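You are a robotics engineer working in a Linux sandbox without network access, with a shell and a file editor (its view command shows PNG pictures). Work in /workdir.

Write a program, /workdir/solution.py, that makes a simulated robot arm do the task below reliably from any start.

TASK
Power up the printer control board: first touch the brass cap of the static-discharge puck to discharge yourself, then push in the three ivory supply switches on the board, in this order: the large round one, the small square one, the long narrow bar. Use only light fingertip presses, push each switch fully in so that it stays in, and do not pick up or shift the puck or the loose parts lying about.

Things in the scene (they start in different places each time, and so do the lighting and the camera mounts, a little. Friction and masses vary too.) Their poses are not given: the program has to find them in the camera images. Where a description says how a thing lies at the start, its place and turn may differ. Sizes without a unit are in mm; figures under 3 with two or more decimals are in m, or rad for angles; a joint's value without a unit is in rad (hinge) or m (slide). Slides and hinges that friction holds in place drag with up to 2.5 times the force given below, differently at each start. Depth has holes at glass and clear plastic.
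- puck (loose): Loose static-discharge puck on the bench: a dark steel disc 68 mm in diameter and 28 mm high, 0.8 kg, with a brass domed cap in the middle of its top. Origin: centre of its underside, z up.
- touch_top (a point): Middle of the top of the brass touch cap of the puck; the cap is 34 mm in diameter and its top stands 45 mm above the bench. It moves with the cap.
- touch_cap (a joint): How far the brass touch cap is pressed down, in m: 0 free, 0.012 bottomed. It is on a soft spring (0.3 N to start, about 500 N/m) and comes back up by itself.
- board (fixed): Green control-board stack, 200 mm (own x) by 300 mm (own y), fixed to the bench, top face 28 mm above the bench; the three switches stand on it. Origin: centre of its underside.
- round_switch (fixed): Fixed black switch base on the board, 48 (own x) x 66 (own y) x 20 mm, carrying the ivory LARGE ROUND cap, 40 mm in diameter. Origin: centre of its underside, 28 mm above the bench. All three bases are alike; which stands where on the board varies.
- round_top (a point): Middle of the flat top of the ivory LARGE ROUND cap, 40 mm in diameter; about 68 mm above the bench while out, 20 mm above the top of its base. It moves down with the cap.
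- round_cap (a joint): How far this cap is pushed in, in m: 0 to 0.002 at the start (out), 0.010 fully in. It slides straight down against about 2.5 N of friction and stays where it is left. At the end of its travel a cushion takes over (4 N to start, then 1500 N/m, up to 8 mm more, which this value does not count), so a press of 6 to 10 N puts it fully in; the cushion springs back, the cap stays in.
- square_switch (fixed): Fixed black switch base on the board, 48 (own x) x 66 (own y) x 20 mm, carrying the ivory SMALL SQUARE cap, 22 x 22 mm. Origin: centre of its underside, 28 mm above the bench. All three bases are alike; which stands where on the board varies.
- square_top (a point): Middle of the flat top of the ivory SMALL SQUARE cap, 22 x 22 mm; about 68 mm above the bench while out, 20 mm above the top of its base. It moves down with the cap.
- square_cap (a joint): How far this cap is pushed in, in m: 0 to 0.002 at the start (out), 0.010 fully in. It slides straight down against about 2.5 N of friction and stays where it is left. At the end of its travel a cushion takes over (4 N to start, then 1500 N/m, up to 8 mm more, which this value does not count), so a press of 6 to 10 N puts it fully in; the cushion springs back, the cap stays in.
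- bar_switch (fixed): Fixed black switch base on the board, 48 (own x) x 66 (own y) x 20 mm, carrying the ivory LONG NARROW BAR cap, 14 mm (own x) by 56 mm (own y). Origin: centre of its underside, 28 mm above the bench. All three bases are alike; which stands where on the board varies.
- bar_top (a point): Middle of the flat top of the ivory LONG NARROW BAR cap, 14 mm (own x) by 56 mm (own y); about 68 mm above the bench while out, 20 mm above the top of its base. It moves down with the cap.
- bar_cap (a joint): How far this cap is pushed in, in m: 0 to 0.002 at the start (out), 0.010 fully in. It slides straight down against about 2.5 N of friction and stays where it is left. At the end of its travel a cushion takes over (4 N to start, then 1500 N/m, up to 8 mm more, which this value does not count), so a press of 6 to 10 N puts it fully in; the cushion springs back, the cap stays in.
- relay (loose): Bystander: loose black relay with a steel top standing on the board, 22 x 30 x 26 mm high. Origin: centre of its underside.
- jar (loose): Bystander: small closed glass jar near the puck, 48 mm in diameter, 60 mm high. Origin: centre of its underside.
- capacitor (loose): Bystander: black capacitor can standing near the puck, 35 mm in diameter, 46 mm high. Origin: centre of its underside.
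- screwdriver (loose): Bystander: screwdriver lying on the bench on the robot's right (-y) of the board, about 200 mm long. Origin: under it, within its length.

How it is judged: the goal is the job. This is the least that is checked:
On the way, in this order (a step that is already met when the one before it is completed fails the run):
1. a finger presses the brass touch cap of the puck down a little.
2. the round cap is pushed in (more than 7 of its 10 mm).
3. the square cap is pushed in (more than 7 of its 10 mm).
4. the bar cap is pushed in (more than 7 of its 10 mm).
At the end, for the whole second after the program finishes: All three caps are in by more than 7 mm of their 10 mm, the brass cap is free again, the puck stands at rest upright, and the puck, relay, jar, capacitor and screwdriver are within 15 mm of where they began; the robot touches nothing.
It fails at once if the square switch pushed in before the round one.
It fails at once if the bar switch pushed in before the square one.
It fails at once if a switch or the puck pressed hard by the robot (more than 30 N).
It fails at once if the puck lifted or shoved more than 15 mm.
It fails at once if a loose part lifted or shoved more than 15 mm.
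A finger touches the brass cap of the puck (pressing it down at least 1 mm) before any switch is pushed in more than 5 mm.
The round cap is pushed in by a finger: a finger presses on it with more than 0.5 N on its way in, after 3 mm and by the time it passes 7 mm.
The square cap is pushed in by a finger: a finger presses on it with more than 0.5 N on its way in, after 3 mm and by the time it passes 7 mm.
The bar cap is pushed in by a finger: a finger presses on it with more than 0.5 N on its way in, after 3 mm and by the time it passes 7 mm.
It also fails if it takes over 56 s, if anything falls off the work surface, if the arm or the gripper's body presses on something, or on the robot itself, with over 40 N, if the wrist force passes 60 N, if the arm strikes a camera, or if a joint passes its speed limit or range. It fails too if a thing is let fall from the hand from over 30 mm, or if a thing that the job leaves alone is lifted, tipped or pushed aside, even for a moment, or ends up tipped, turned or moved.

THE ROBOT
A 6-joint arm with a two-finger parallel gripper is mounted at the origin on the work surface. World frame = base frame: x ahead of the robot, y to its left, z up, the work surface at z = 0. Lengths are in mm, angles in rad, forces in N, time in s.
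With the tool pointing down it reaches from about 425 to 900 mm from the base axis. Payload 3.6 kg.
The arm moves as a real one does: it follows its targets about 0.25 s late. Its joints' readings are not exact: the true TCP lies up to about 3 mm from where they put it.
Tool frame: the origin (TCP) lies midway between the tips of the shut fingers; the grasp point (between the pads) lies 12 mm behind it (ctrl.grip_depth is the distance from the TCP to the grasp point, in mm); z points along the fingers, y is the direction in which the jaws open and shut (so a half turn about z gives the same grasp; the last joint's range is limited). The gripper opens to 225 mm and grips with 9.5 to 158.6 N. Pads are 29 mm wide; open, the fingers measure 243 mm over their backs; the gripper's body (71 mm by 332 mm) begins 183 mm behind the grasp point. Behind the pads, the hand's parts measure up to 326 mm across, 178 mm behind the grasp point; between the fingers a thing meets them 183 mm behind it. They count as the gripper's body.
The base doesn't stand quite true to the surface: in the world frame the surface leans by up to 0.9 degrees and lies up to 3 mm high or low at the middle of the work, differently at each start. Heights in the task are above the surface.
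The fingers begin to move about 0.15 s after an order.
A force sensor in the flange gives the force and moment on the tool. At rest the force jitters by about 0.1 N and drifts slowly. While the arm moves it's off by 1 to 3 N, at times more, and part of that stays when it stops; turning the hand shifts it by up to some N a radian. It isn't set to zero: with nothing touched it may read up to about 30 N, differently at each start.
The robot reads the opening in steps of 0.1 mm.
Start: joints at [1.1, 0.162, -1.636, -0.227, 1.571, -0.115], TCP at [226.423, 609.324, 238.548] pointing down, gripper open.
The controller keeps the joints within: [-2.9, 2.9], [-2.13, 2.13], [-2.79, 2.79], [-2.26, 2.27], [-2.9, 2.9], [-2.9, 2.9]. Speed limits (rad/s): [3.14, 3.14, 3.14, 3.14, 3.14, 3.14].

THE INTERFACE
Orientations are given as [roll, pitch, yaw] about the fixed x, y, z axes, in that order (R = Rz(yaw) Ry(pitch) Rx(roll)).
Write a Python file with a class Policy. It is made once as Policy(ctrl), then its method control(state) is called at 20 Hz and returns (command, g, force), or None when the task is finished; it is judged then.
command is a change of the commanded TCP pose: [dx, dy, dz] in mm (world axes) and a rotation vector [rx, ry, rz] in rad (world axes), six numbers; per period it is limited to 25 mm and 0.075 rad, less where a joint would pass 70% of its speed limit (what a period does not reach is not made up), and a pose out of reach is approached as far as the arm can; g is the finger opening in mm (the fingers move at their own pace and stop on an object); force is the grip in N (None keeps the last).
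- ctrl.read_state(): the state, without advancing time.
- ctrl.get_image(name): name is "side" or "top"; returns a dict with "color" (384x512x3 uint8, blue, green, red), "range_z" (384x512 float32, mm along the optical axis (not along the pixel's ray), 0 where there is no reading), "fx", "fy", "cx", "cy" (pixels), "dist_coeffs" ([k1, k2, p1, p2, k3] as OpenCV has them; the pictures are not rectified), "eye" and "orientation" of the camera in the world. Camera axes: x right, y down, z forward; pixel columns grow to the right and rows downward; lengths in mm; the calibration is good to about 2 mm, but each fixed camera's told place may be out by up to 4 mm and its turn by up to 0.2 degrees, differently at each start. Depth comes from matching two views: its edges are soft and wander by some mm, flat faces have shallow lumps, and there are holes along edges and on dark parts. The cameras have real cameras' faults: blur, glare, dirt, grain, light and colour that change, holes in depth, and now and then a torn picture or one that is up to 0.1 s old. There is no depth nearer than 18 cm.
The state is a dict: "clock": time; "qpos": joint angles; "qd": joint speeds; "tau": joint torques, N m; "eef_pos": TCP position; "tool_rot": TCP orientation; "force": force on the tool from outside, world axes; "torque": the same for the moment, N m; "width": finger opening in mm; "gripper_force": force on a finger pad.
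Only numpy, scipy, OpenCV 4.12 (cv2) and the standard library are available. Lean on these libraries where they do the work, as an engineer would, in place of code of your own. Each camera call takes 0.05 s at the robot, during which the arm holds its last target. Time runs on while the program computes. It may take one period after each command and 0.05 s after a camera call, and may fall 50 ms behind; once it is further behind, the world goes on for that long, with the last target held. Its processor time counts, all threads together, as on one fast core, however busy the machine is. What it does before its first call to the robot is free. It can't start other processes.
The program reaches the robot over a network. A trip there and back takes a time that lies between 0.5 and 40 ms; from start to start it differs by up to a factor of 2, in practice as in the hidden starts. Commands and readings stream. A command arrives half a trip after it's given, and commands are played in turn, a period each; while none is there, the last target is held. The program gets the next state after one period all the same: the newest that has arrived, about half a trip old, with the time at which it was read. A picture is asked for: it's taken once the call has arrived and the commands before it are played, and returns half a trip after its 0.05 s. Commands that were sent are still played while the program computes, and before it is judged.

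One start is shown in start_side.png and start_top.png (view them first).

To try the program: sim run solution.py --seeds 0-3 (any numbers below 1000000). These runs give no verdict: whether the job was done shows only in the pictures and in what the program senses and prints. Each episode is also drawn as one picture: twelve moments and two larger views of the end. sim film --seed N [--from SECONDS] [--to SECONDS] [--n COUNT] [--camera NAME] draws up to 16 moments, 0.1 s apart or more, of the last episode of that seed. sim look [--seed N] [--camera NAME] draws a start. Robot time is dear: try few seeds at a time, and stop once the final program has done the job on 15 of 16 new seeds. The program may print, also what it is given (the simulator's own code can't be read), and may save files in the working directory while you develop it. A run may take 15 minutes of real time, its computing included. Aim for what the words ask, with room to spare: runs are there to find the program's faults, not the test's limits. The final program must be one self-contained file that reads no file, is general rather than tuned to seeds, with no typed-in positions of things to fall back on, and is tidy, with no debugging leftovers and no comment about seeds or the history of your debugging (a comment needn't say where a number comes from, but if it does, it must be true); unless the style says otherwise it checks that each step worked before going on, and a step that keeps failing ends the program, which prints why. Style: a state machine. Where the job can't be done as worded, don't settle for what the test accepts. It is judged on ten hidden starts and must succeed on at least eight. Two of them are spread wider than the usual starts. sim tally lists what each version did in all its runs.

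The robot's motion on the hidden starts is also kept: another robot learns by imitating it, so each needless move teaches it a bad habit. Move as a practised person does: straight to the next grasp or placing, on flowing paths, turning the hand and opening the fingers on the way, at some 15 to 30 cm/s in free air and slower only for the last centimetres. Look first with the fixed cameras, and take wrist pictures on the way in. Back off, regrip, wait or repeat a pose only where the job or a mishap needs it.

View /workdir/start_side.png

View /workdir/start_top.png

```bash
cd /workdir; ls -la; sim --help; sim run --help; sim look --help; nproc; python3 -c "import matplotlib; print('mpl')"
```

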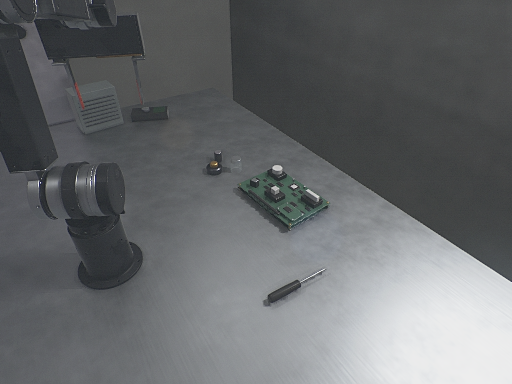

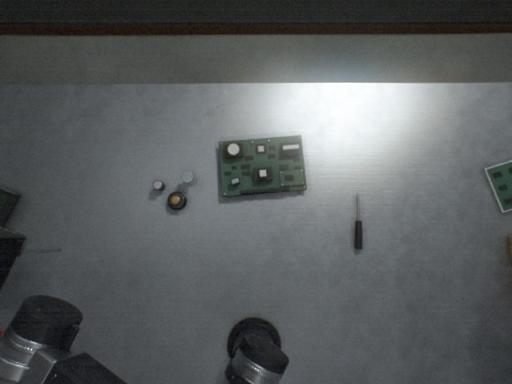

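```text
total 472
drwxr-xr-x  3 agent agent   4096 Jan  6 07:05 .
drwxr-xr-x 23 root  root    4096 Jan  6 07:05 ..
drwxr-xr-x  2 agent agent   4096 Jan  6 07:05 pics
-rw-r--r--  1 agent agent 247968 Jan  1  1970 start_side.png
-rw-r--r--  1 agent agent 218594 Jan  1  1970 start_top.png
usage: sim [-h] {run,look,film,tally} ...

positional arguments:
  {run,look,film,tally}

options:
  -h, --help            show this help message and exit
usage: sim run [-h] [--seeds SEEDS] [--film] program

positional arguments:
  program

options:
  -h, --help     show this help message and exit
  --seeds SEEDS
  --film
usage: sim look [-h] [--seed SEED] [--camera CAMERA]

options:
  -h, --help       show this help message and exit
  --seed SEED
  --camera CAMERA
4
Traceback (most recent call last):
  File "<string>", line 1, in <module>
    import matplotlib; print('mpl')
    ^^^^^^^^^^^^^^^^^
ModuleNotFoundError: No module named 'matplotlib'
```

```bash
cd /workdir; cat > grab.py <<'E'
import pickle, time, os, numpy as np
class Policy:
    def __init__(s, ctrl):
        s.c=ctrl
    def control(s, st):
        d={'st':st}
        for n in ('top','side'):
            d[n]=[s.c.get_image(n) for _ in range(4)]
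        print(st, [a for a in dir(s.c) if not a.startswith('_')], s.c.grip_depth)
        print({k:v for k,v in d['top'][0].items() if k not in('color','range_z')})
        print({k:v for k,v in d['side'][0].items() if k not in('color','range_z')})
        os.makedirs('data',exist_ok=True)
        pickle.dump(d,open('data/%02d.pkl'%len(os.listdir('data')),'wb'))
        return None
E
sim run grab.py --seeds 0-5; ls data pics
python3 -c "
import cv2
a=cv2.imread('start_top.png')[120:230,140:320];b=cv2.imread('start_side.png')[135:245,180:360]
cv2.imwrite('z.png',cv2.resize(cv2.vconcat([a,b]),None,fx=5,fy=5,interpolation=cv2.INTER_CUBIC))"
```

View /workdir/z.png

```text
seed 0: ran (1.72 s)
  peaks (forces smoothed over 0.04 s; joint_speed as a share of its limit): {'wrist_N': 0.26, 'joint_speed': 0.0}
  printed:
    {'clock': 0.0, 'qpos': array([ 1.09968803,  0.16183671, -1.63628573, -0.22642075,  1.57080166,
           -0.11533453]), 'qd': array([ 1.73607196e-03, -1.07513320e-03, -3.73464395e-03, -1.90610297e-03,
           -2.83721651e-03, -5.23834437e-05]), 'tau': array([-1.31161338e-01, -5.11087056e+01,  4.06827110e+01, -1.10297665e+01,
           -1.86379543e-02,  7.29783618e-03]), 'eef_pos': array([226.29224413, 609.05288914, 238.04099512]), 'tool_rot': array([-3.14148317e+00,  8.98726910e-04,  1.21502261e+00]), 'force': array([ 3.45419783,  5.90916587, -9.85129785]), 'torque': array([ 0.14556131, -0.1953735 , -0.06525649]), 'gripper_force': 0.0, 'width': 224.84799999999998} ['MotionError', 'get_image', 'grip_depth', 'read_state'] 11.5
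    {'fx': 338.62399999999997, 'fy': 338.62399999999997, 'cx': 255.5, 'cy': 191.5, 'dist_coeffs': array([-0.05,  0.06,  0.  ,  0.  ,  0.  ]), 'eye': array([ 356.72228075,  -31.29978345, 1200.74813597]), 'orientation': array([-2.99441502,  0.00629421, -1.5766964 ])}
    {'fx': 330.31466666666665, 'fy': 330.31466666666665, 'cx': 255.5, 'cy': 191.5, 'dist_coeffs': array([-0.,  0.,  0.,  0.,  0.]), 'eye': array([  -2.15534919, -803.92795947,  758.89080671]), 'orientation': array([-2.20116927, -0.0032707 , -0.59469284])}
seed 1: ran (1.72 s)
  peaks (forces smoothed over 0.04 s; joint_speed as a share of its limit): {'wrist_N': 0.3, 'joint_speed': 0.0}
  printed:
    {'clock': 0.0, 'qpos': array([ 1.09970947,  0.16184806, -1.63630515, -0.22643529,  1.57081014,
           -0.11529217]), 'qd': array([-7.11084407e-04,  3.96839566e-04, -2.83152160e-03, -7.44642441e-05,
            3.89216799e-03,  2.87164772e-03]), 'tau': array([-6.15687523e-01, -5.90794161e+01,  4.08314017e+01, -1.10886668e+01,
           -2.98689212e-02,  1.69672006e-02]), 'eef_pos': array([226.27449129, 609.05577775, 238.02597165]), 'tool_rot': array([-3.14147291e+00,  9.13889319e-04,  1.21500170e+00]), 'force': array([ 0.67834652, -6.15371936, -2.55432964]), 'torque': array([-0.05716774,  0.02796174, -0.06802774]), 'gripper_force': 0.0, 'width': 224.84799999999998} ['MotionError', 'get_image', 'grip_depth', 'read_state'] 11.5
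    {'fx': 338.62399999999997, 'fy': 338.62399999999997, 'cx': 255.5, 'cy': 191.5, 'dist_coeffs': array([-0.05,  0.06,  0.  ,  0.  ,  0.  ]), 'eye': array([ 356.56067769,  -10.45208901, 1222.751715  ]), 'orientation': array([-2.99786683e+00,  1.45644993e-03, -1.59084605e+00])}
    {'fx': 330.31466666666665, 'fy': 330.31466666666665, 'cx': 255.5, 'cy': 191.5, 'dist_coeffs': array([-0.,  0.,  0.,  0.,  0.]), 'eye': array([   6.85426771, -782.38714319,  783.73745558]), 'orientation': array([-2.22778201,  0.03116827, -0.61540158])}
seed 2: ran (1.72 s)
  peaks (forces smoothed over 0.04 s; joint_speed as a share of its limit): {'wrist_N': 0.28, 'joint_speed': 0.0}
  printed:
    {'clock': 0.0, 'qpos': array([ 1.09972438,  0.16185251, -1.63628419, -0.2264226 ,  1.57078787,
           -0.11527947]), 'qd': array([-0.00111561, -0.00159217,  0.00250257,  0.00085759,  0.00199527,
           -0.00238731]), 'tau': array([-1.50887770e-02, -6.00588665e+01,  4.58352536e+01, -1.10158683e+01,
           -9.31404982e-03, -1.28270349e-02]), 'eef_pos': array([226.27522399, 609.05937581, 238.03212445]), 'tool_rot': array([-3.14149549e+00,  9.12653061e-04,  1.21500390e+00]), 'force': array([-0.26478614, -1.91713884, -8.59259374]), 'torque': array([ 0.07377822,  0.11707912, -0.02719946]), 'gripper_force': 0.0, 'width': 224.84799999999998} ['MotionError', 'get_image', 'grip_depth', 'read_state'] 11.5
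    {'fx': 338.62399999999997, 'fy': 338.62399999999997, 'cx': 255.5, 'cy': 191.5, 'dist_coeffs': array([-0.05,  0.06,  0.  ,  0.  ,  0.  ]), 'eye': array([ 347.826538  ,   -6.27702856, 1222.95928048]), 'orientation': array([-2.98842893, -0.01726932, -1.55605698])}
    {'fx': 330.31466666666665, 'fy': 330.31466666666665, 'cx': 255.5, 'cy': 191.5, 'dist_coeffs': array([-0.,  0.,  0.,  0.,  0.]), 'eye': array([  -9.20929851, -788.5821724 ,  788.2205794 ]), 'orientation': array([-2.22663617, -0.00549403, -0.61838898])}
seed 3: ran (1.72 s)
  peaks (forces smoothed over 0.04 s; joint_speed as a share of its limit): {'wrist_N': 0.28, 'joint_speed': 0.0}
  printed:
    {'clock': 0.0, 'qpos': array([ 1.0997014 ,  0.16184947, -1.63629846, -0.22642427,  1.570819  ,
           -0.11530044]), 'qd': array([-0.00164604,  0.00165903, -0.00024361,  0.00144156, -0.00057237,
           -0.00173708]), 'tau': array([ 6.78679438e-01, -6.00852544e+01,  4.58021912e+01, -1.09945827e+01,
            6.23535608e-02, -2.81515114e-03]), 'eef_pos': array([226.27579266, 609.05442093, 238.02626045]), 'tool_rot': array([-3.14146344e+00,  9.18579689e-04,  1.21500189e+00]), 'force': array([2.9473574 , 0.33792645, 0.95843888]), 'torque': array([ 0.0042962 , -0.04096868, -0.01379218]), 'gripper_force': 0.0, 'width': 224.84799999999998} ['MotionError', 'get_image', 'grip_depth', 'read_state'] 11.5
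    {'fx': 338.62399999999997, 'fy': 338.62399999999997, 'cx': 255.5, 'cy': 191.5, 'dist_coeffs': array([-0.05,  0.06,  0.  ,  0.  ,  0.  ]), 'eye': array([ 346.11302947,  -15.7476633 , 1220.4177139 ]), 'orientation': array([-3.00515481,  0.01241855, -1.54744806])}
    {'fx': 330.31466666666665, 'fy': 330.31466666666665, 'cx': 255.5, 'cy': 191.5, 'dist_coeffs': array([-0.,  0.,  0.,  0.,  0.]), 'eye': array([ -34.00765956, -778.88946512,  748.61768581]), 'orientation': array([-2.19698333, -0.01955964, -0.61426204])}
seed 4: ran (1.72 s)
  peaks (forces smoothed over 0.04 s; joint_speed as a share of its limit): {'wrist_N': 0.27, 'joint_speed': 0.0}
  printed:
    {'clock': 0.0, 'qpos': array([ 1.09971108,  0.16184875, -1.6362991 , -0.2264101 ,  1.57081105,
           -0.11530159]), 'qd': array([-0.00037176,  0.0009272 , -0.00107557, -0.00118753, -0.0016905 ,
            0.00040994]), 'tau': array([-4.13042055e-01, -5.91106576e+01,  4.08181554e+01, -1.10849310e+01,
           -4.52179322e-02, -9.63836953e-03]), 'eef_pos': array([226.2700308 , 609.05007449, 238.02295061]), 'tool_rot': array([-3.14146972e+00,  9.33483872e-04,  1.21501272e+00]), 'force': array([-7.73198301, -0.96487427, -2.15591272]), 'torque': array([-0.00396721,  0.23925391, -0.07927055]), 'gripper_force': 0.0, 'width': 224.84799999999998} ['MotionError', 'get_image', 'grip_depth', 'read_state'] 11.5
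    {'fx': 338.62399999999997, 'fy': 338.62399999999997, 'cx': 255.5, 'cy': 191.5, 'dist_coeffs': array([-0.05,  0.06,  0.  ,  0.  ,  0.  ]), 'eye': array([ 352.84721054,  -21.02041753, 1229.56331728]), 'orientation': array([-2.9919615 ,  0.01102284, -1.55769146])}
    {'fx': 330.31466666666665, 'fy': 330.31466666666665, 'cx': 255.5, 'cy': 191.5, 'dist_coeffs': array([-0.,  0.,  0.,  0.,  0.]), 'eye': array([  19.91283877, -807.37414444,  800.81509125]), 'orientation': array([-2.2364756 ,  0.0052754 , -0.55717003])}
seed 5: ran (1.72 s)
  peaks (forces smoothed over 0.04 s; joint_speed as a share of its limit): {'wrist_N': 0.27, 'joint_speed': 0.0}
  printed:
    {'clock': 0.0, 'qpos': array([ 1.09971195,  0.16183593, -1.63630796, -0.2264487 ,  1.57081369,
           -0.11532186]), 'qd': array([ 0.00079819,  0.00349328, -0.00215339, -0.00369882,  0.00117   ,
           -0.000209  ]), 'tau': array([-1.97411966e-01, -6.01562864e+01,  4.06188005e+01, -1.09959235e+01,
           -4.74861075e-02,  8.50397916e-03]), 'eef_pos': array([226.2737583 , 609.06088769, 238.0354075 ]), 'tool_rot': array([-3.14147198e+00,  8.90892458e-04,  1.21503386e+00]), 'force': array([ 1.04861929, -6.83989908, -1.44718231]), 'torque': array([-0.41465042, -0.12495857,  0.27997211]), 'gripper_force': 0.0, 'width': 224.84799999999998} ['MotionError', 'get_image', 'grip_depth', 'read_state'] 11.5
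    {'fx': 338.62399999999997, 'fy': 338.62399999999997, 'cx': 255.5, 'cy': 191.5, 'dist_coeffs': array([-0.05,  0.06,  0.  ,  0.  ,  0.  ]), 'eye': array([ 350.63028218,  -14.57935568, 1211.39434872]), 'orientation': array([-2.99921177, -0.00398152, -1.58555608])}
    {'fx': 330.31466666666665, 'fy': 330.31466666666665, 'cx': 255.5, 'cy': 191.5, 'dist_coeffs': array([-0.,  0.,  0.,  0.,  0.]), 'eye': array([ -18.49888431, -796.13966027,  770.41927501]), 'orientation': array([-2.1940581 ,  0.02944699, -0.6244303 ])}
6 run
data:
00.pkl
01.pkl
02.pkl
03.pkl
04.pkl
05.pkl

pics:
```

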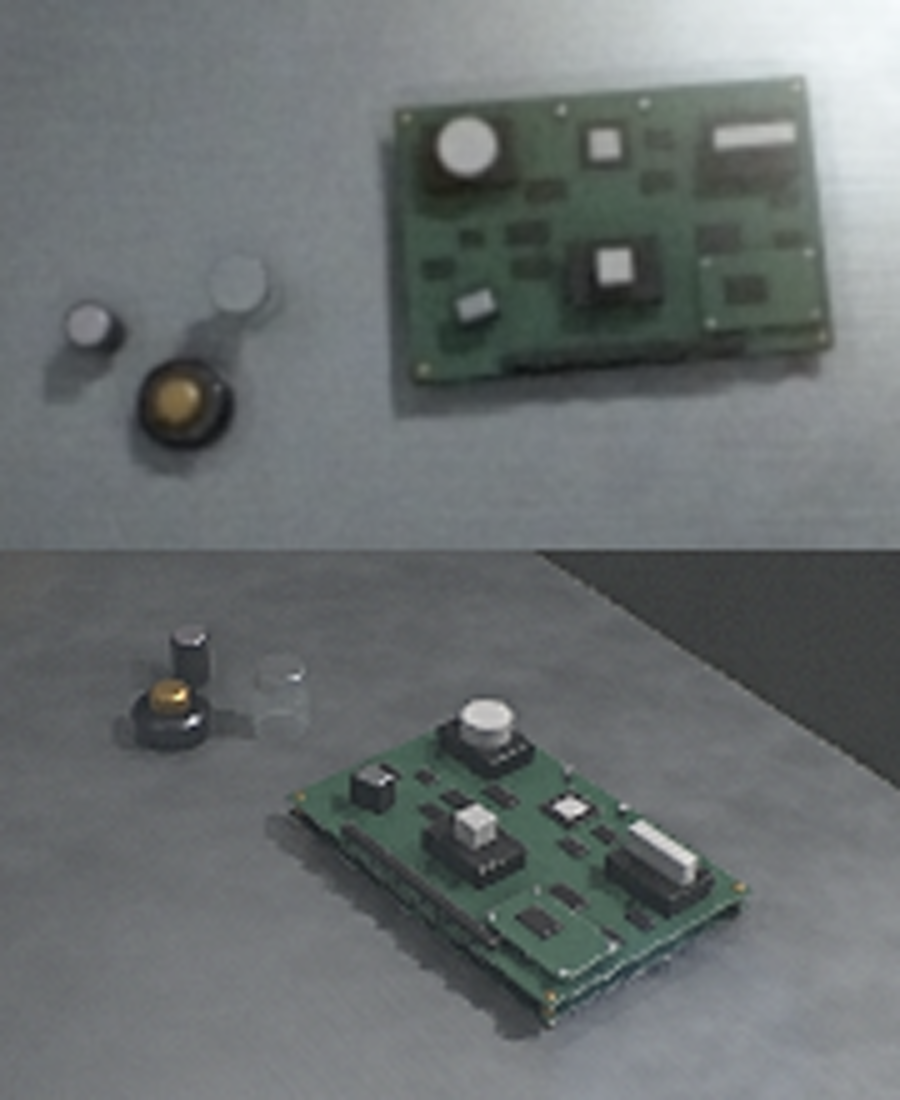

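```bash
cd /workdir; cat > viz.py <<'E'
import pickle,cv2,numpy as np,sys
from scipy.spatial.transform import Rotation as Ro
def cloud(im):
    K=np.array([[im['fx'],0,im['cx']],[0,im['fy'],im['cy']],[0,0,1]])
    u,v=np.meshgrid(np.arange(512.),np.arange(384.))
    n=cv2.undistortPoints(np.stack([u,v],-1).reshape(-1,1,2),K,im['dist_coeffs']).reshape(384,512,2)
    r=np.dstack([n,np.ones((384,512))])@Ro.from_euler('xyz',im['orientation']).as_matrix().T
    return im['eye']+r*im['range_z'][...,None]
if __name__=='__main__':
  for cam,sl in(('top',np.s_[105:245,120:350]),('side',np.s_[120:260,150:380])):
    rows=[]
    for i in range(6):
        d=pickle.load(open('data/%02d.pkl'%i,'rb'));im=d[cam][0]
        P=cloud(im);h=cv2.applyColorMap(np.clip((P[...,2]+15)*255/100,0,255).astype('u1'),cv2.COLORMAP_TURBO);h[im['range_z']==0]=0
        rows.append(np.hstack([im['color'][sl],h[sl]]))
    cv2.imwrite(cam+'.png',cv2.resize(np.hstack([np.vstack(rows[:3]),np.vstack(rows[3:])]),None,fx=2.15,fy=2.15,interpolation=cv2.INTER_CUBIC))
E
python3 viz.py
```

View /workdir/top.png

View /workdir/side.png

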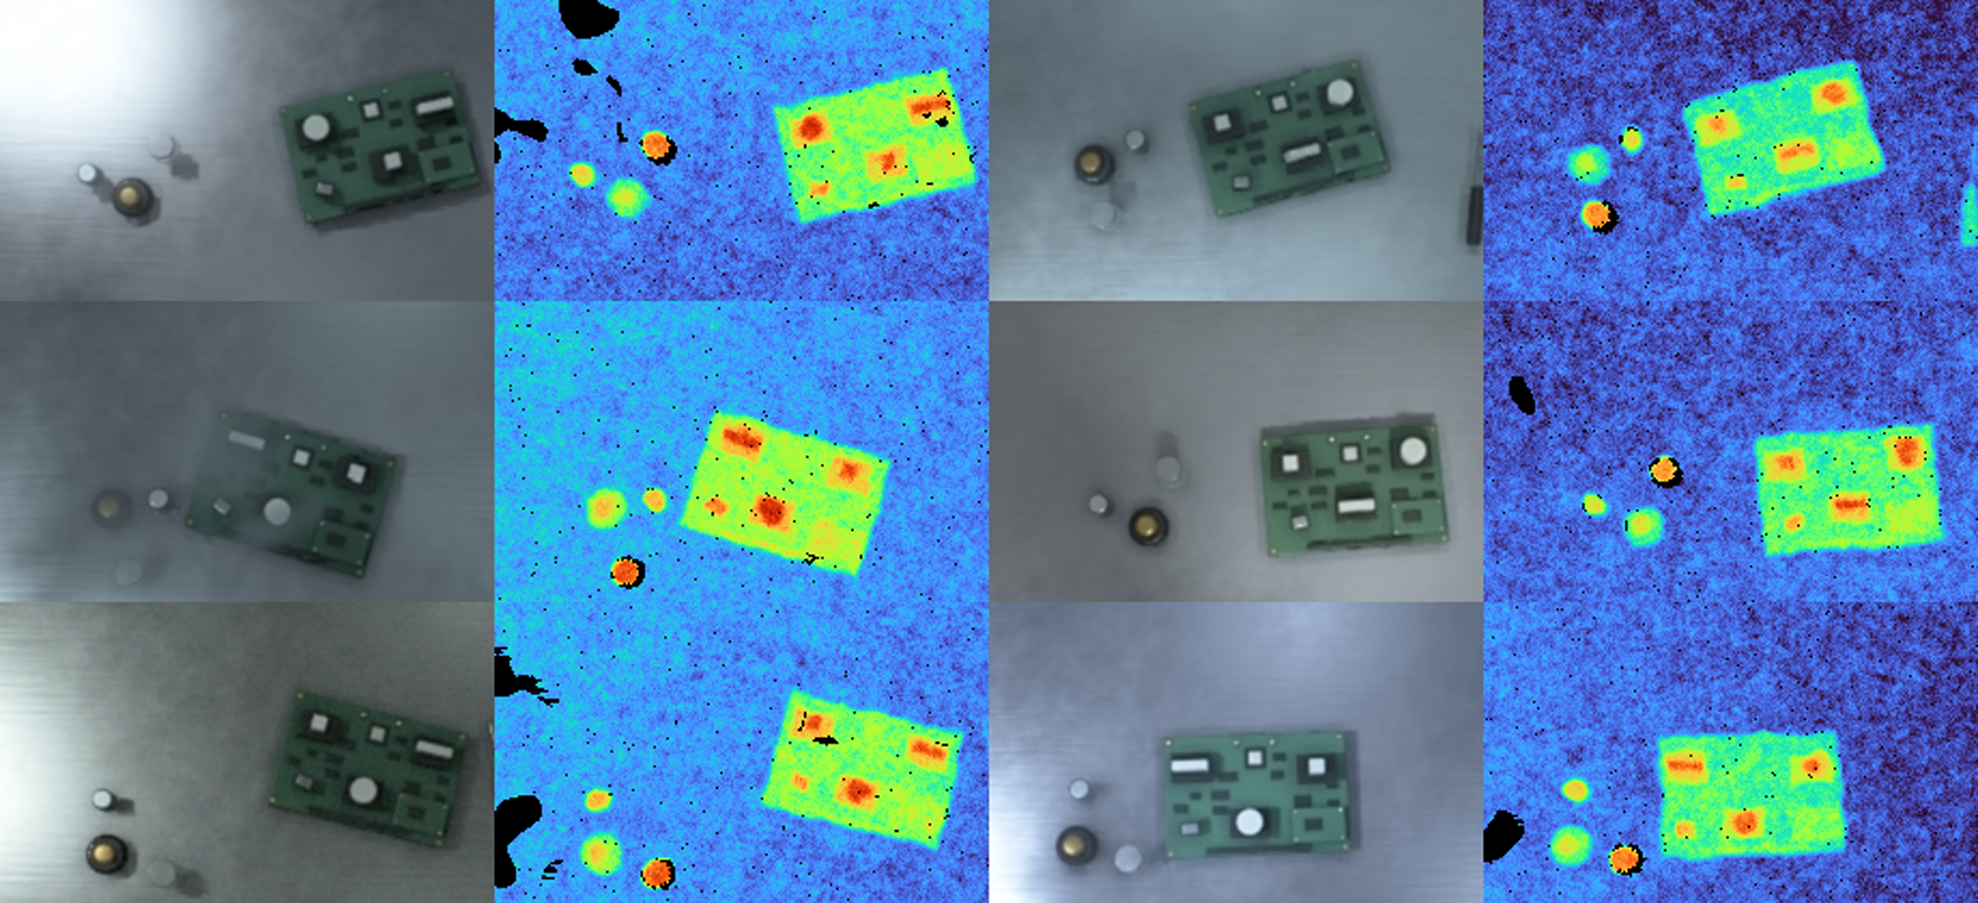

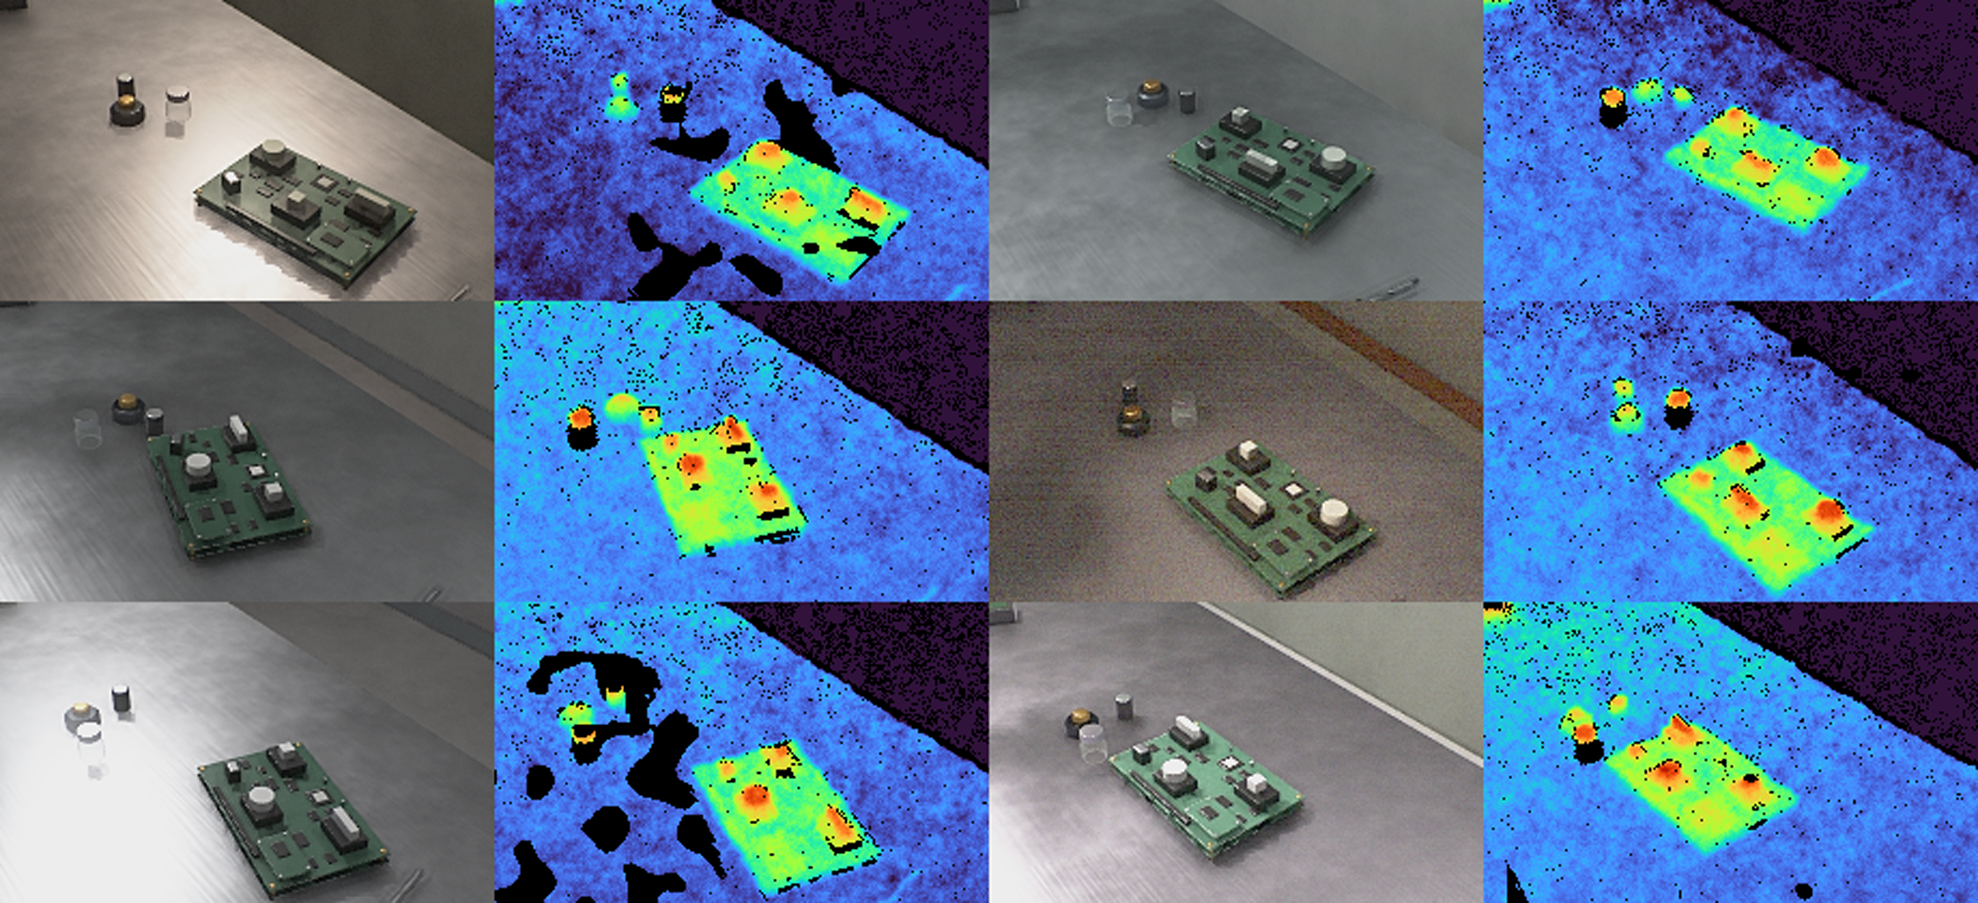

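```bash
cd /workdir; cat > percep.py <<'E'
"""Discharge on the puck, then push in the round, square and bar switches.

The fixed cameras locate the four caps once, before the arm moves.  A state
machine then presses each with the shut fingertips, guided by the wrist force.
Lengths are in mm, angles in rad, forces in N, time in s.
"""
from dataclasses import dataclass
from itertools import permutations

import cv2
import numpy as np
from scipy.interpolate import BPoly
from scipy.spatial.transform import Rotation

cv2.setNumThreads(1)

# Sizes of the things, and their heights above the bench.
BOARD_SIZE, BOARD_TOP = (200.0, 300.0), 28.0
BASE_WIDTH, SWITCH_TOP = 48.0, 68.0
CAP_SIZES = {"round": (40.0, 40.0), "square": (22.0, 22.0), "bar": (14.0, 56.0)}
PUCK_RADIUS, PUCK_TOP = 34.0, 28.0
BRASS_RADIUS, BRASS_TOP = 17.0, 45.0
REACH = (425.0, 900.0)

CELL = 4.0       # cell of the height map
FINE_CELL = 1.5  # cell of the close-ups in which the caps are matched


class StepFailed(Exception):
    """A step did not give the result it should have."""


@dataclass
class Target:
    name: str
    top: np.ndarray  # middle of the cap's top in the world
    turn: float      # direction of the cap's own x axis


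# ---------------------------------------------------------------- perception

def disc(radius, half, cell):
    """Soft-edged disc in a square image 2 * half + 1 cells wide."""
    x, y = np.mgrid[-half:half + 1, -half:half + 1] * cell
    return np.clip((radius - np.hypot(x, y)) / cell + 0.5, 0, 1).astype(np.float32)


def box(size, turn, half, cell):
    """Soft-edged rectangle in a square image 2 * half + 1 cells wide."""
    x, y = np.mgrid[-half:half + 1, -half:half + 1] * cell
    c, s = np.cos(turn), np.sin(turn)
    inside = np.minimum(size[0] / 2 - abs(c * x + s * y), size[1] / 2 - abs(c * y - s * x))
    return np.clip(inside / cell + 0.5, 0, 1).astype(np.float32)


def mean_under(image, kernel):
    return cv2.filter2D(image, -1, kernel / kernel.sum(), borderType=cv2.BORDER_REPLICATE)


def peak(image):
    return np.unravel_index(np.argmax(image), image.shape)


class View:
    """A few pictures of one camera merged into one, and the bench plane in it."""

    def __init__(self, shots):
        shot = shots[0]
        self.matrix = np.array([[shot["fx"], 0, shot["cx"]], [0, shot["fy"], shot["cy"]], [0, 0, 1]])
        self.distortion = np.asarray(shot["dist_coeffs"], float)
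        self.eye = np.asarray(shot["eye"], float)
        self.axes = Rotation.from_euler("xyz", shot["orientation"]).as_matrix()
        self.color = np.median([s["color"] for s in shots], axis=0).astype(np.float32)

        depths = np.array([s["range_z"] for s in shots])
        count = (depths > 0).sum(axis=0)
        rows, cols = np.nonzero(count)
        depth = depths.sum(axis=0)[rows, cols] / count[rows, cols]
        pixels = np.column_stack([cols, rows]).astype(np.float32)
        rays = cv2.undistortPoints(pixels[:, None], self.matrix, self.distortion)[:, 0]
        points = self.eye + np.column_stack([rays * depth[:, None], depth]) @ self.axes.T
        distance = np.hypot(points[:, 0], points[:, 1])
        self.points = points[(distance > REACH[0] - 150) & (distance < REACH[1] + 100) & (points[:, 0] > 0)]
        self.plane = self._fit_bench()

    def _fit_bench(self):
        sample = self.points[::7]
        design = np.column_stack([sample[:, :2], np.ones(len(sample))])
        plane = np.zeros(3)
        for tolerance in (25, 14, 9, 7, 7):
            near = abs(sample[:, 2] - design @ plane) < tolerance
            if near.sum() < 200:
                raise StepFailed("the bench is not seen")
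            plane = np.linalg.lstsq(design[near], sample[near, 2], rcond=None)[0]
        return plane

    def bench(self, xy):
        return xy @ self.plane[:2] + self.plane[2]

    def close_up(self, centre, height, half):
        """The picture laid on a level `height` above the bench: rows run along x, columns along y."""
        xy = centre + np.mgrid[-half:half + 1, -half:half + 1].reshape(2, -1).T * FINE_CELL
        local = (np.column_stack([xy, self.bench(xy) + height]) - self.eye) @ self.axes
        pixels = cv2.projectPoints(local, np.zeros(3), np.zeros(3), self.matrix, self.distortion)[0]
        pixels = pixels.reshape(2 * half + 1, 2 * half + 1, 2).astype(np.float32)
        return cv2.remap(self.color, pixels, None, cv2.INTER_CUBIC, borderMode=cv2.BORDER_REPLICATE)


class HeightMap:
    """Heights above the bench from the top camera, its holes filled from the side camera."""

    def __init__(self, top, side):
        span = REACH[1] + 100
        edges = [np.arange(0, span + 1, CELL), np.arange(-span, span + 1, CELL)]
        self.xy = np.stack(np.meshgrid(*[e[:-1] + CELL / 2 for e in edges], indexing="ij"), axis=-1)
        total = weight = 0
        for view, trust in ((top, 1.0), (side, 0.05)):
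            xy = view.points[:, :2]
            height = np.clip(view.points[:, 2] - view.bench(xy), -20, 150)
            total = total + trust * np.histogram2d(*xy.T, edges, weights=height)[0]
            weight = weight + trust * np.histogram2d(*xy.T, edges)[0]
        total, weight = (cv2.GaussianBlur(a, (0, 0), 0.7) + 0.01 * cv2.GaussianBlur(a, (0, 0), 3.0)
                         for a in (total, weight))
        self.height = (total / (weight + 1e-6)).astype(np.float32)
        distance = np.linalg.norm(self.xy, axis=-1)
        self.in_reach = (distance > REACH[0] - 50) & (distance < REACH[1])

    def best_places(self, score, allowed, count, spacing):
        """Cells of the highest scores, at least `spacing` apart."""
        score = np.where(allowed, score, -np.inf)
        cells = []
        for _ in range(count):
            cells.append(peak(score))
            score[np.linalg.norm(self.xy - self.xy[cells[-1]], axis=-1) < spacing] = -np.inf
        return cells


def find_board(heights):
    """Mask of the board in the height map, and the direction of its own x axis."""
    raised = ((heights.height > BOARD_TOP / 2) & (heights.height < SWITCH_TOP + 20)).astype(np.uint8)
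    raised = cv2.morphologyEx(raised, cv2.MORPH_CLOSE, np.ones((3, 3), np.uint8))
    wide = cv2.morphologyEx(raised, cv2.MORPH_OPEN, np.ones((1, 1), np.uint8))
    half = int(np.hypot(*BOARD_SIZE) / 2 / (2 * CELL)) + 4
    coarse = cv2.resize(wide.astype(np.float32), None, fx=0.5, fy=0.5, interpolation=cv2.INTER_AREA)
    best = (-1.0, None, None)
    for turn in np.radians(np.arange(-90, 90, 3)):
        inner = box(BOARD_SIZE, turn, half, 2 * CELL)
        rim = box(np.add(BOARD_SIZE, 48), turn, half, 2 * CELL) - inner
        fit = cv2.filter2D(coarse, -1, inner / inner.sum() - 0.5 * rim / rim.sum(), borderType=cv2.BORDER_CONSTANT)
        fit[~heights.in_reach[::2, ::2]] = -1
        if fit.max() > best[0]:
            best = (fit.max(), peak(fit), turn)
    fit, (row, col), turn = best
    if fit < 0.6:
        raise StepFailed("the board is not seen")
    offset = heights.xy - (heights.xy[2 * row, 2 * col] + CELL / 2)
    own = offset @ Rotation.from_euler("z", turn).as_matrix()[:2, :2]
    print('board',fit,heights.xy[2*row,2*col],np.degrees(turn))
    return np.all(abs(own) < np.divide(BOARD_SIZE, 2), axis=-1), turn


def match_cap(gray, name):
    """Best match of a bright cap on its black base: (correlation, offset from the middle, turn)."""
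    size = CAP_SIZES[name]
    half = int((max(size) / 2 + 12) / FINE_CELL)
    period = {"round": 1, "square": 90, "bar": 180}[name]
    best = (-1.0, None, None)
    for turn in np.radians(np.arange(0, period, 6)):
        if name == "round":
            cap = disc(size[0] / 2, half, FINE_CELL)
        else:
            cap = box(size, turn, half, FINE_CELL)
        template = cv2.GaussianBlur(cap, (0, 0), 2.5 / FINE_CELL)
        margin = gray.shape[0] // 2 - half - int(16 / FINE_CELL)
        fit = cv2.matchTemplate(gray[margin:-margin, margin:-margin], template, cv2.TM_CCOEFF_NORMED)
        if fit.max() > best[0]:
            best = (fit.max(), (np.array(peak(fit)) - fit.shape[0] // 2) * FINE_CELL, turn)
    return best


def find_switches(top, heights, board):
    """The three bulkiest things on the board are the switches; the caps' outlines tell which is which."""
    bulk = mean_under(heights.height, disc(BASE_WIDTH / 2 + 4, 8, CELL))
    cells = heights.best_places(bulk, board, 4, BASE_WIDTH + 10)
    print('bulk',[round(float(bulk[c])) for c in cells]); cells=cells[:3]
    matches = []
    for cell in cells:
        gray = top.close_up(heights.xy[cell], SWITCH_TOP, 40).mean(axis=2)
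        matches.append({name: match_cap(gray, name) for name in CAP_SIZES})
    print([[round(float(m[n][0]),2) for n in m] for m in matches])
    order = max(permutations(range(3)), key=lambda p: sum(matches[i][n][0] for i, n in zip(p, CAP_SIZES)))
    targets = []
    for i, name in zip(order, CAP_SIZES):
        fit, offset, turn = matches[i][name]
        if fit < 0.6:
            raise StepFailed(f"the {name} cap is not seen")
        xy = heights.xy[cells[i]] + offset
        print(name,xy,offset,np.degrees(turn))
        targets.append(Target(name, np.append(xy, top.bench(xy) + SWITCH_TOP), turn))
    return targets


def find_puck(top, heights, board):
    """Of the things shaped like the puck, the one with the yellowest middle."""
    half = int(PUCK_RADIUS / CELL) + 3
    shape = PUCK_TOP * disc(PUCK_RADIUS, half, CELL) + (BRASS_TOP - PUCK_TOP - 4) * disc(BRASS_RADIUS, half, CELL)
    shape = cv2.GaussianBlur(shape, (0, 0), 1.0)
    padded = np.pad(heights.height, half)
    window = disc(PUCK_RADIUS + 8, half, CELL)
    misfit = np.sqrt(np.maximum(cv2.matchTemplate(padded, shape, cv2.TM_SQDIFF, mask=(window>0.5).astype(np.float32)), 0) / window.sum())
    half = int(PUCK_RADIUS / FINE_CELL)
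    middle = disc(BRASS_RADIUS, half, FINE_CELL)
    ring = disc(PUCK_RADIUS - 2, half, FINE_CELL) - middle
    best = (-1.0, None)
    for cell in heights.best_places(-misfit, heights.in_reach & ~board, 4, PUCK_RADIUS):
        color = top.close_up(heights.xy[cell], BRASS_TOP - 5, half + 8)
        yellow = (color[..., 2] - color[..., 0]) / color.mean()
        contrast = cv2.matchTemplate(yellow, middle / middle.sum() - ring / ring.sum(), cv2.TM_CCORR)
        off=(np.array(peak(contrast)) - 8) * FINE_CELL
        g=top.close_up(heights.xy[cell], 20, half + 16).mean(2)
        h2=half+8
        t=disc(44,h2,FINE_CELL)-disc(35,h2,FINE_CELL); t2=disc(35,h2,FINE_CELL)-disc(27,h2,FINE_CELL)
        f=cv2.matchTemplate(g,t/t.sum()-t2/t2.sum(),cv2.TM_CCORR)
        print('puck',heights.xy[cell],round(float(misfit[cell]),1),round(float(contrast.max()),2),off,(np.array(peak(f))-8)*FINE_CELL)
E
cat > tp.py <<'E'
import pickle,glob,time
from percep import *
np.set_printoptions(precision=4,suppress=True)
for f in sorted(glob.glob('data/*.pkl')):
    d=pickle.load(open(f,'rb'));t=time.process_time()
    top,side=View(d['top'][:3]),View(d['side'][:1]);t1=time.process_time()
    print('==',f,top.plane,side.plane,top.bench(np.array([600,100])),side.bench(np.array([600,100])))
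    H=HeightMap(top,side);t2=time.process_time();b,turn=find_board(H);t3=time.process_time();find_switches(top,H,b);t4=time.process_time();find_puck(top,H,b);print(np.diff([t,t1,t2,t3,t4,time.process_time()]))
E
OMP_NUM_THREADS=1 python3 tp.py
```

```text
== data/00.pkl [ 0.0143  0.0021 -6.9443] [  0.0151   0.0007 -13.2384] 1.8281199876162582 -4.121186337667636
board 0.9305573 [ 586. -142.] 14.999999999999998
bulk [55, 52, 50, 37]
[[0.96, 0.6, 0.55], [0.46, 0.68, 0.9], [0.64, 0.97, 0.54]]
round [601.5 -34. ] [-4.5  0. ] 0.0
square [ 550.  -157.5] [0.  4.5] 12.000000000000002
bar [ 643. -226.] [-3.  0.] 12.000000000000002
puck [486. 270.] 3.4 0.31 [1.5 1.5] [ 0.  -1.5]
puck [522. 346.] 13.2 0.0 [-12. -12.] [-9.  6.]
puck [574. 222.] 13.3 0.0 [-12. -12.] [10.5  6. ]
puck [ 502. -430.] 16.0 0.05 [-12.  12.] [1.5 6. ]
[0.0777 0.0229 0.1595 0.0749 0.0351]
== data/01.pkl [-0.0002  0.0096  5.5506] [-0.004   0.0097  4.8334] 6.375327744603456 3.4205891963994546
board 0.93477255 [522. -22.] -18.0
bulk [56, 53, 49, 37]
[[0.95, 0.65, 0.59], [0.55, 0.71, 0.92], [0.7, 0.97, 0.58]]
round [487.  -2.] [-3.  0.] 0.0
square [ 547. -126.] [-3.  0.] 72.0
bar [601.5  47.5] [-4.5  1.5] 162.0
puck [498. 270.] 3.1 0.14 [-1.5  1.5] [ 0.  -1.5]
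puck [394. 234.] 13.3 0.0 [-12.  12.] [-1.5  0. ]
puck [510. 190.] 15.1 0.0 [12. 12.] [12.   1.5]
puck [ 486. -422.] 16.0 0.06 [-12.   10.5] [1.5 4.5]
[0.0698 0.0224 0.1578 0.0732 0.0342]
== data/02.pkl [0.005  0.0104 0.2112] [ 0.0056  0.0114 -4.2213] 4.257516034766546 0.28394590668253716
board 0.9310235 [ 570. -158.] -12.000000000000002
bulk [56, 52, 49, 37]
[[0.98, 0.57, 0.58], [0.5, 0.69, 0.93], [0.7, 0.97, 0.58]]
round [ 526.  -137.5] [0.  4.5] 0.0
square [636.5 -66. ] [-1.5  0. ] 78.0
bar [ 595. -254.] [-3.  0.] 168.0
puck [418. 278.] 3.5 0.48 [1.5 3. ] [1.5 0. ]
puck [390. 182.] 13.2 0.0 [-12.    7.5] [-12.  -10.5]
puck [510. 290.] 14.7 0.0 [12. 12.] [12. -9.]
puck [ 530. -398.] 16.2 0.02 [ 4.5 12. ] [-3.  9.]
[0.0619 0.0198 0.1584 0.0743 0.0356]
== data/03.pkl [-0.0138  0.003   2.7127] [-0.015  -0.0012  5.6263] -5.294128631191549 -3.4684701987938347
board 0.9276402 [618. -30.] 14.999999999999998
bulk [56, 52, 50, 37]
[[0.97, 0.58, 0.56], [0.46, 0.68, 0.92], [0.61, 0.98, 0.52]]
round [ 680.5 -111.5] [-1.5 -1.5] 0.0
square [633.  83.] [ 3. -3.] 12.000000000000002
bar [580.5 -47.5] [-1.5 -1.5] 18.0
puck [578. 306.] 3.2 0.42 [-3. -3.] [-3.  -4.5]
puck [618. 230.] 13.4 0.01 [-12. -12.] [ 6. -6.]
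puck [486. 286.] 13.7 0.0 [-12.  12.] [ 1.5 -6. ]
puck [ 466. -338.] 15.3 0.06 [-12.  12.] [-3.   4.5]
[0.0602 0.0212 0.1624 0.0741 0.0355]
== data/04.pkl [-0.0104 -0.003   3.1642] [-0.0106 -0.0009  6.1604] -3.395438477529895 -0.2825256453242915
board 0.9238668 [ 530. -126.] 6.000000000000001
bulk [57, 53, 51, 37]
[[0.98, 0.57, 0.58], [0.47, 0.69, 0.92], [0.7, 0.98, 0.55]]
round [ 592.5 -220.5] [-1.5  1.5] 0.0
square [570.  -20.5] [0.  1.5] 6.000000000000001
bar [ 500.5 -127.5] [-1.5 -1.5] 6.000000000000001
puck [470. 218.] 4.0 0.5 [-4.5 -1.5] [-3. -3.]
puck [506. 302.] 13.6 0.02 [-4.5  6. ] [-1.5  7.5]
puck [562. 182.] 13.7 0.0 [-1.5 12. ] [0. 0.]
puck [ 438. -418.] 16.8 0.04 [-12.  12.] [0. 3.]
[0.0588 0.0207 0.1603 0.0746 0.0359]
== data/05.pkl [-0.0007  0.0134 -3.7392] [0.0008 0.0147 2.4852] -2.8509992259652286 4.421878844111383
board 0.93786824 [514.  18.] 0.0
bulk [54, 52, 49, 36]
[[0.97, 0.58, 0.56], [0.48, 0.7, 0.9], [0.65, 0.97, 0.53]]
round [463.5  30. ] [1.5 0. ] 0.0
square [551.  -78.5] [-3.   7.5] 0.0
bar [555. 125.] [-3.  3.] 0.0
puck [434. 318.] 2.9 0.33 [-4.5  0. ] [-3. -3.]
puck [526. 310.] 12.0 0.01 [12. 12.] [ -1.5 -10.5]
puck [406. 226.] 13.7 -0.01 [-12.  12.] [3. 0.]
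puck [ 466. -454.] 16.5 0.06 [-12.    4.5] [-6.   1.5]
[0.0598 0.0203 0.1541 0.0762 0.0332]
```

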